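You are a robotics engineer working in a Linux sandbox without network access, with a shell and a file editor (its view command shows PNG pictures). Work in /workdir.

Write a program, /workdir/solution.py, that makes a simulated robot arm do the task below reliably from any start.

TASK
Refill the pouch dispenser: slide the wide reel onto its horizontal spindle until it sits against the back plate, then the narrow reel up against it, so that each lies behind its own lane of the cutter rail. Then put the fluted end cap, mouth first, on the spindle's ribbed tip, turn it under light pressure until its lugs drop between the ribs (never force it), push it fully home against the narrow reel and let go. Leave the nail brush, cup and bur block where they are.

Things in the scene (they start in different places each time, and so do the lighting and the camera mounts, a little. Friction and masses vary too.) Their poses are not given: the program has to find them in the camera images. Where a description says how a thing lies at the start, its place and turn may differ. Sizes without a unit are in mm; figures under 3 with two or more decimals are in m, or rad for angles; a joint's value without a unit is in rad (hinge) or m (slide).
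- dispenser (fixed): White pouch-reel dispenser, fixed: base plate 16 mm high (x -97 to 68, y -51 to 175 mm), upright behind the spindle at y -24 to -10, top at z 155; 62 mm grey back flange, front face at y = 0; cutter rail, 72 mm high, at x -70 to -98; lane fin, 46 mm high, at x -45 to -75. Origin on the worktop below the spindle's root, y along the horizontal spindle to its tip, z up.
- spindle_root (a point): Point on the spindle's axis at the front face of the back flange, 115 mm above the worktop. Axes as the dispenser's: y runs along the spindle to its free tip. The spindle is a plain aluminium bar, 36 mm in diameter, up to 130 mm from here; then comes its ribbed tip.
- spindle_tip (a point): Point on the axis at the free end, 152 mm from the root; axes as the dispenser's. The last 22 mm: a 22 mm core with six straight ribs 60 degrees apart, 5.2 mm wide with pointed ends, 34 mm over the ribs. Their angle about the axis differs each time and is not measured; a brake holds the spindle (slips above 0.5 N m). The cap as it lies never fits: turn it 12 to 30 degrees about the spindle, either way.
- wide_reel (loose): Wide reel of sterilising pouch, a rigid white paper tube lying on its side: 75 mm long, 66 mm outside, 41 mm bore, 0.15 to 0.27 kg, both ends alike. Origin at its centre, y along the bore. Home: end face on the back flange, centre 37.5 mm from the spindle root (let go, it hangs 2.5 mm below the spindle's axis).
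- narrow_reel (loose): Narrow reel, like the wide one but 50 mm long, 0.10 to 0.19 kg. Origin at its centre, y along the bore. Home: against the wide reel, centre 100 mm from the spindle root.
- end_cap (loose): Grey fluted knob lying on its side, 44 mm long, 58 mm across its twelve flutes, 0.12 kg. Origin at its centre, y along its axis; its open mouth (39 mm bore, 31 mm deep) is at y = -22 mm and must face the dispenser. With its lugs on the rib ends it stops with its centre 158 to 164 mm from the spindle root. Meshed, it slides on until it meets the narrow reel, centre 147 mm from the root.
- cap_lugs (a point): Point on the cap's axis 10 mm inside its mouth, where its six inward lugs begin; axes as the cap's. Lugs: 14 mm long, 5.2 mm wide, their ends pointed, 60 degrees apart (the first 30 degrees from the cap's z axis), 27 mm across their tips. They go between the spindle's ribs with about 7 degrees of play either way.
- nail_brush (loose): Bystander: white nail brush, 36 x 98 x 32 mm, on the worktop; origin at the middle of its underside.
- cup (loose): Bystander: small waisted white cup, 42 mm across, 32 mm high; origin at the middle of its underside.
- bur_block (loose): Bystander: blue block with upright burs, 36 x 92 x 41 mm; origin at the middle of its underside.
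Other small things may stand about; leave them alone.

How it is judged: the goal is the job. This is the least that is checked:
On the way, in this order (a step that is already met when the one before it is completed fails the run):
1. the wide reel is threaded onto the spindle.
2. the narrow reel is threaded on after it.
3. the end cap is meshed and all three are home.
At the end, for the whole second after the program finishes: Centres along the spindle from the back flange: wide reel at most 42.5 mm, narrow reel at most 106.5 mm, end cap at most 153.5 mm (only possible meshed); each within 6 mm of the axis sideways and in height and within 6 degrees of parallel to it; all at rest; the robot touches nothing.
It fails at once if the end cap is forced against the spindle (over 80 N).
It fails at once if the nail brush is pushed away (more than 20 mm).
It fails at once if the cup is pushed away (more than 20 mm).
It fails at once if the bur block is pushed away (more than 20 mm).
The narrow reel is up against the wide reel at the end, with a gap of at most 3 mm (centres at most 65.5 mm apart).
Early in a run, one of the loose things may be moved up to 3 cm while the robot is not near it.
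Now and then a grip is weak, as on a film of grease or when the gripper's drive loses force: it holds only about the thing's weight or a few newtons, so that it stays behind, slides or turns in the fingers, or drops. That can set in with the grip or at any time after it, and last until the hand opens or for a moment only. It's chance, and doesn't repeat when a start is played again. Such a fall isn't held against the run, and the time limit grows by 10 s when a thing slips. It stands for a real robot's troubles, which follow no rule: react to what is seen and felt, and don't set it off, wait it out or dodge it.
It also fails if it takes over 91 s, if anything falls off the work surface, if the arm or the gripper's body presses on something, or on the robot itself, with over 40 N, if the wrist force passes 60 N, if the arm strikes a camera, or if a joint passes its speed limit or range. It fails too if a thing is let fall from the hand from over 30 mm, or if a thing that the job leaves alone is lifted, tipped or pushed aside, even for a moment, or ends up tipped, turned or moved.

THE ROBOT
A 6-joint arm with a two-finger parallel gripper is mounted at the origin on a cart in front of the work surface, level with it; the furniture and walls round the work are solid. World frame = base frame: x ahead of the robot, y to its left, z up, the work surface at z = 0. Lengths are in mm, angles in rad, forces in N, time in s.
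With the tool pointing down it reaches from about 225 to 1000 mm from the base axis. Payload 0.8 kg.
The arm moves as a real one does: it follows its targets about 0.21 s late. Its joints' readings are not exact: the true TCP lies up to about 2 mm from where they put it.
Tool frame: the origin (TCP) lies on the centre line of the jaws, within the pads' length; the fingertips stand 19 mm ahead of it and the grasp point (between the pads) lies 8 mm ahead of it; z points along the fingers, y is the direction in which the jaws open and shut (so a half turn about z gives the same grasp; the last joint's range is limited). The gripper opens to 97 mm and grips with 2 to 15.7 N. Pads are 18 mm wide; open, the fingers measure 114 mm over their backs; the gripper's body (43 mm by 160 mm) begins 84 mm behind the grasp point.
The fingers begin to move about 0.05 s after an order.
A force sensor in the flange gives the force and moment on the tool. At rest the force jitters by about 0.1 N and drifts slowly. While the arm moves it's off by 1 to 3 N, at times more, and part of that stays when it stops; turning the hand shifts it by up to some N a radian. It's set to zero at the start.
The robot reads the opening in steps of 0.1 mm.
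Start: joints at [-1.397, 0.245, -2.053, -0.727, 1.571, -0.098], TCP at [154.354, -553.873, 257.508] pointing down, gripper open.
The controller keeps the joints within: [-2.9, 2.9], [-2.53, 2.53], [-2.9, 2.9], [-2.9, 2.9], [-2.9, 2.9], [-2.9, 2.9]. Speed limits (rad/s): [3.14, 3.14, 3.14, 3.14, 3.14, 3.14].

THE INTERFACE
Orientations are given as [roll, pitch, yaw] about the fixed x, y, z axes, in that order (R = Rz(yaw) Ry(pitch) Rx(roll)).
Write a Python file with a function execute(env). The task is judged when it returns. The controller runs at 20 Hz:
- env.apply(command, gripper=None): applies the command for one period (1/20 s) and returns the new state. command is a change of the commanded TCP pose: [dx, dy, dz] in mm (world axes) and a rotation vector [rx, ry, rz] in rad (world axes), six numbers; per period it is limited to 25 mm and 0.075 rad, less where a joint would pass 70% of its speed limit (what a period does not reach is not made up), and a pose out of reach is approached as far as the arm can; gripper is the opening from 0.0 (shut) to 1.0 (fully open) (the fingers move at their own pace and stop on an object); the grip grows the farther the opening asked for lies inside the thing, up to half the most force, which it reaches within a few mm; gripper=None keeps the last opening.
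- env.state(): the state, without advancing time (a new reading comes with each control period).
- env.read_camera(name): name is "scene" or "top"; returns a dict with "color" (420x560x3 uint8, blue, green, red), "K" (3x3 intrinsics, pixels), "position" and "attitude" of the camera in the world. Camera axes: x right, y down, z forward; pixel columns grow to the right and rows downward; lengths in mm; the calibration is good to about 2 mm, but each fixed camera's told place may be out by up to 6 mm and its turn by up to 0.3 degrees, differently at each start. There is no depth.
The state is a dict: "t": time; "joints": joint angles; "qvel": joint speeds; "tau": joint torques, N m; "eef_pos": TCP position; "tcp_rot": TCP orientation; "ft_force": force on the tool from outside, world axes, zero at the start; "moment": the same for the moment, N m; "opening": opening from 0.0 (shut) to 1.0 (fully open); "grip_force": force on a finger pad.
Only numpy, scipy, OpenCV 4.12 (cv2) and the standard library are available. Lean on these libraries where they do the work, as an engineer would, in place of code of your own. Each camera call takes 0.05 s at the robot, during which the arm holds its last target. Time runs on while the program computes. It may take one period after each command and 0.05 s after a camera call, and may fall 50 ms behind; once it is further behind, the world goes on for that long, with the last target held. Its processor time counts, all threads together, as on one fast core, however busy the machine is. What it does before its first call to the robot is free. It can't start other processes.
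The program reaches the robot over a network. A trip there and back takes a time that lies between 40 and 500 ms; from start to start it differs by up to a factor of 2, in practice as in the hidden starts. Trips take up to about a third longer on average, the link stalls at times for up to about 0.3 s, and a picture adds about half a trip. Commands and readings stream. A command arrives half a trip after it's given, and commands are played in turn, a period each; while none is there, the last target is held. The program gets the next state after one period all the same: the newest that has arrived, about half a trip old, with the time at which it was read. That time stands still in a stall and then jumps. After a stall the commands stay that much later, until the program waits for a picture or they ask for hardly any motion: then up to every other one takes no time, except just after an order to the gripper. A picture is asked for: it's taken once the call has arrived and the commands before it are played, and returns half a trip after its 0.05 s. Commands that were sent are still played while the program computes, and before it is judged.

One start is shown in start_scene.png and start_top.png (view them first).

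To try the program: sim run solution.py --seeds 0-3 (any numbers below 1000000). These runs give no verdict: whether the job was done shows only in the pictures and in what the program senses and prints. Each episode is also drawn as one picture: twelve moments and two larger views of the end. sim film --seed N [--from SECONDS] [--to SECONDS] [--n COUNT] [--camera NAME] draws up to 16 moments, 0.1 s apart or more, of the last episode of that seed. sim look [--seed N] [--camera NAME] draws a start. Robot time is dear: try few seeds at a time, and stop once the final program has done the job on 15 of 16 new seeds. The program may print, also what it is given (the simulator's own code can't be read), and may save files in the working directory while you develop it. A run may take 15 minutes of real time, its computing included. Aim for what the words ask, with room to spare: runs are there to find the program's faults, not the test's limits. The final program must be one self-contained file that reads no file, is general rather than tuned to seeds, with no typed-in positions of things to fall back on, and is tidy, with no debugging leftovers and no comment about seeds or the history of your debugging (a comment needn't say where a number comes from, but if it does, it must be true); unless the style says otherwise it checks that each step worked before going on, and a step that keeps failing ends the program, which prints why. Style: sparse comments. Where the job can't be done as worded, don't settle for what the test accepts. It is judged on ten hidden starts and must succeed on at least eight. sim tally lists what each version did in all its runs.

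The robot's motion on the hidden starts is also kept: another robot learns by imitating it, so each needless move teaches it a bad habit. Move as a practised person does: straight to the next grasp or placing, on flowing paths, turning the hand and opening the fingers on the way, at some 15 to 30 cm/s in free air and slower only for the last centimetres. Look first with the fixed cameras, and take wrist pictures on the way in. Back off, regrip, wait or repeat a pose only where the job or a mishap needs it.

```bash
cd /workdir; ls -la; sim --help; nproc; python3 -c "import scipy,numpy;print(scipy.__version__,numpy.__version__)"
```

View /workdir/start_scene.png

View /workdir/start_top.png

```text
total 604
drwxr-xr-x  3 agent agent   4096 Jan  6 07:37 .
drwxr-xr-x 23 root  root    4096 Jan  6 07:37 ..
drwxr-xr-x  2 agent agent   4096 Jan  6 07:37 pics
-rw-r--r--  1 agent agent 314541 Jan  1  1970 start_scene.png
-rw-r--r--  1 agent agent 289888 Jan  1  1970 start_top.png
usage: sim [-h] {run,look,film,tally} ...

positional arguments:
  {run,look,film,tally}

options:
  -h, --help            show this help message and exit
4
1.16.1 2.3.5
```

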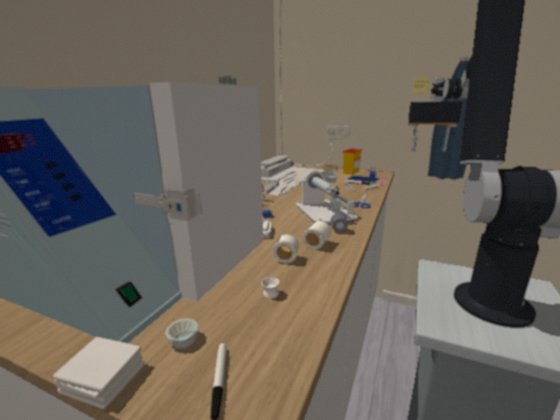

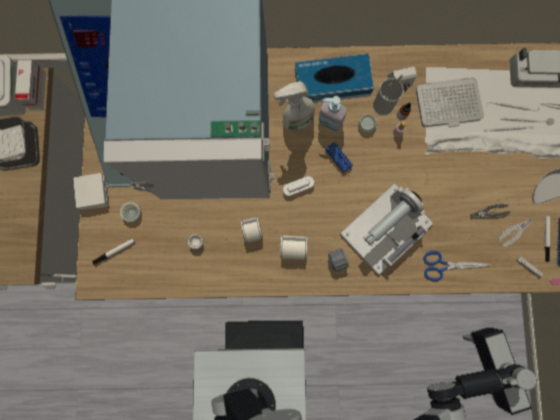

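```bash
cd /workdir; for c in run look film tally; do sim $c --help; done; sim look --seed 1; ls pics; python3 -c "
import cv2
for n in ['scene','top']:
    a=cv2.imread(f'start_{n}.png');print(a.shape)
    cv2.imwrite(f'/tmp/{n}.png',cv2.resize(a[130:310,220:460] if n=='top' else a[140:320,200:440],None,fx=5,fy=5,interpolation=cv2.INTER_CUBIC))
"
```

View /tmp/top.png

View /tmp/scene.png

```text
usage: sim run [-h] [--seeds SEEDS] [--film] program

positional arguments:
  program

options:
  -h, --help     show this help message and exit
  --seeds SEEDS
  --film
usage: sim look [-h] [--seed SEED] [--camera CAMERA]

options:
  -h, --help       show this help message and exit
  --seed SEED
  --camera CAMERA
usage: sim film [-h] [--seed SEED] [--from START] [--to STOP] [--n N]
                [--camera CAMERA]

options:
  -h, --help       show this help message and exit
  --seed SEED
  --from START
  --to STOP
  --n N
  --camera CAMERA
usage: sim tally [-h] [program]

positional arguments:
  program

options:
  -h, --help  show this help message and exit
picture: /workdir/pics/look_1.png
look_1.png
(420, 560, 3)
(420, 560, 3)
```

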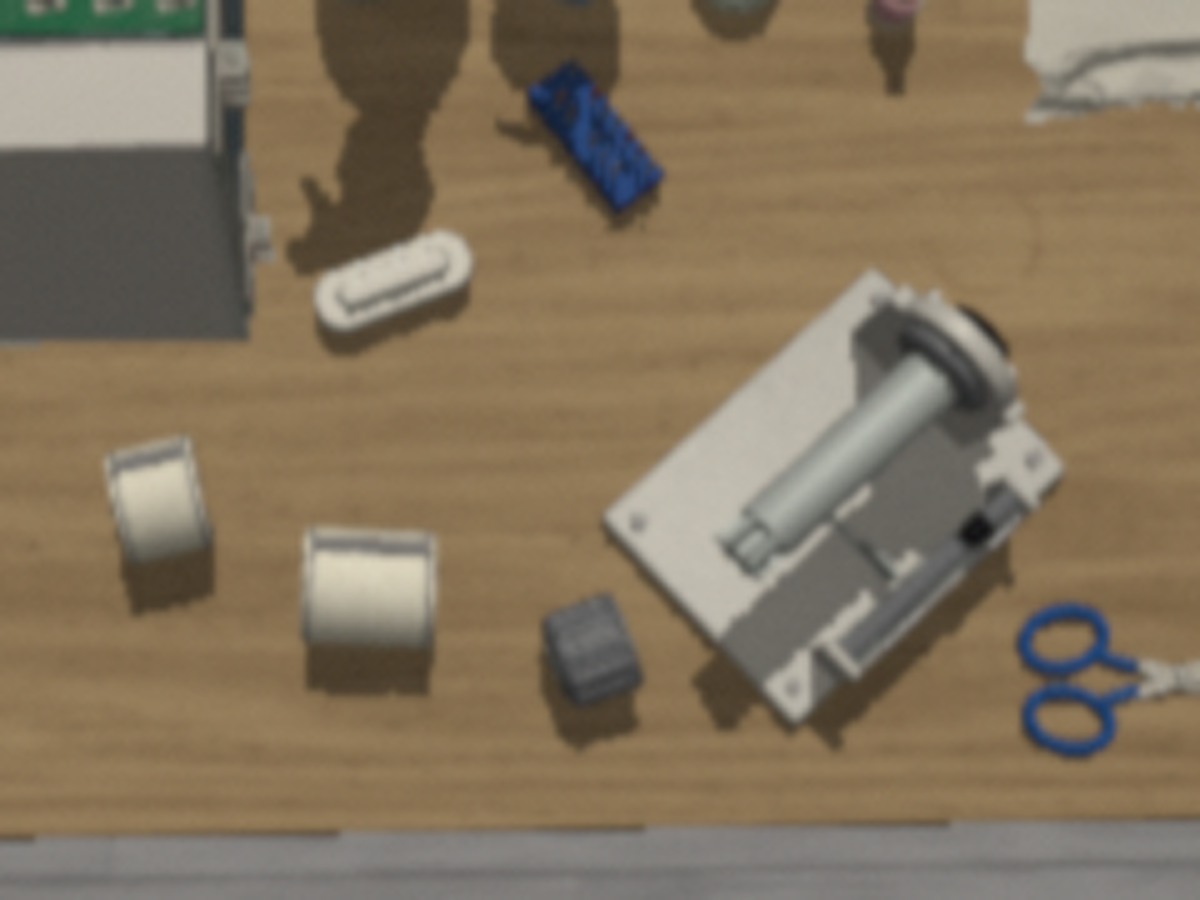

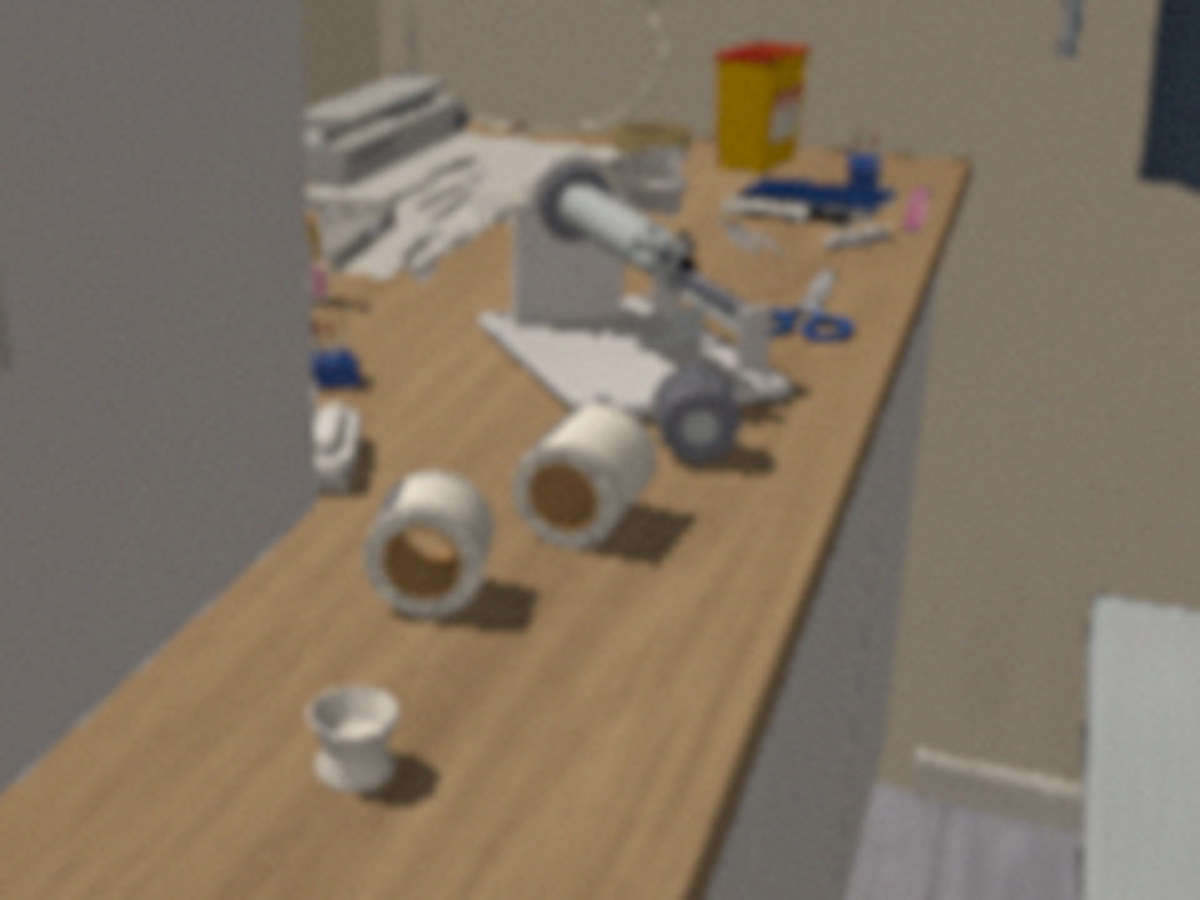

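```bash
cd /workdir; mkdir -p data; cat > grab.py <<'E'
import numpy as np, pickle, time, os
def execute(env):
    s=env.state(); out={'s':s,'top':[],'scene':[]}
    for i in range(2):
        for n in ('top','scene'):
            out[n].append(env.read_camera(n)); print(n,env.state()['t'])
    print(s)
    for n in ('top','scene'):
        c=out[n][0]; print(c['K'],c['position'],c['attitude'], list(c))
    pickle.dump(out,open('data/g_%d.pkl'%time.time_ns(),'wb'))
E
for s in 0 1 2 3 4 5; do sim run grab.py --seeds $s > /tmp/o$s; mv data/g_* data/s$s.pkl; done; cat /tmp/o0 /tmp/o1; ls data pics
```

View /workdir/pics/look_1.png

```text
seed 0: ran (2.17 s)
  peaks (forces smoothed over 0.04 s; joint_speed as a share of its limit): {'wrist_N': 0.01, 'joint_speed': 0.0}
  printed:
    top 0.15
    scene 0.3667
    top 0.6
    scene 0.8
    {'t': 0.0, 'joints': array([-1.39740402,  0.24579466, -2.05323099, -0.72615649,  1.57079916,
           -0.09841046]), 'qvel': array([ 2.09751618e-04,  1.75439649e-05, -8.53710808e-04, -3.35236904e-04,
           -1.01974308e-03, -5.32137436e-04]), 'tau': array([ 6.42997945e-03, -1.84782873e+01,  7.99566262e+00, -1.49748417e+00,
           -6.19214745e-04,  3.02940901e-03]), 'eef_pos': array([ 154.26987094, -553.40501283,  256.72772341]), 'tcp_rot': array([-3.14138617e+00,  2.06252151e-03, -1.29899335e+00]), 'ft_force': array([0., 0., 0.]), 'moment': array([-8.50271696e-05, -1.19635944e-03,  7.23690267e-04]), 'grip_force': 0.0, 'opening': 0.9995443247721624}
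    [[468.54544579   0.         285.54952592]
     [  0.         468.54544579 209.85926355]
     [  0.           0.           1.        ]] [ 330.68738642  -87.04076921 1387.66870378] [-2.96273684e+00 -2.30238034e-03 -1.56820225e+00] ['color', 'K', 'position', 'attitude']
    [[308.3358534    0.         279.8450187 ]
     [  0.         308.3358534  210.04475222]
     [  0.           0.           1.        ]] [177.59937978 703.47450527 434.9687126 ] [-1.93852001  0.02333985 -2.74476222] ['color', 'K', 'position', 'attitude']
1 run
seed 1: ran (2.33 s)
  peaks (forces smoothed over 0.04 s; joint_speed as a share of its limit): {'wrist_N': 0.01, 'joint_speed': 0.0}
  printed:
    top 0.1917
    scene 0.4167
    top 0.6583
    scene 0.925
    {'t': 0.0, 'joints': array([-1.39739914,  0.24579913, -2.05323779, -0.72616135,  1.57080054,
           -0.09839757]), 'qvel': array([-3.87301047e-04,  4.38424454e-04, -7.26369768e-04, -1.18362541e-05,
            6.41668117e-04,  2.21205916e-04]), 'tau': array([ 8.07458174e-03, -1.84882322e+01,  7.99941618e+00, -1.49635790e+00,
            7.76131249e-03,  7.05823482e-03]), 'eef_pos': array([ 154.27245363, -553.4020737 ,  256.72280884]), 'tcp_rot': array([-3.14138420e+00,  2.06877031e-03, -1.29900136e+00]), 'ft_force': array([0., 0., 0.]), 'moment': array([0.01386649, 0.00924379, 0.00522504]), 'grip_force': 0.0, 'opening': 0.9995443247721624}
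    [[468.54544579   0.         285.54952592]
     [  0.         468.54544579 209.85926355]
     [  0.           0.           1.        ]] [ 330.46361666  -97.73136376 1383.18495135] [-2.98718253 -0.00374315 -1.58989306] ['color', 'K', 'position', 'attitude']
    [[308.3358534    0.         279.8450187 ]
     [  0.         308.3358534  210.04475222]
     [  0.           0.           1.        ]] [193.77048285 721.8593429  437.63785619] [-1.94742587  0.00439108 -2.70300305] ['color', 'K', 'position', 'attitude']
1 run
data:
s0.pkl
s1.pkl
s2.pkl
s3.pkl
s4.pkl
s5.pkl

pics:
look_1.png
```

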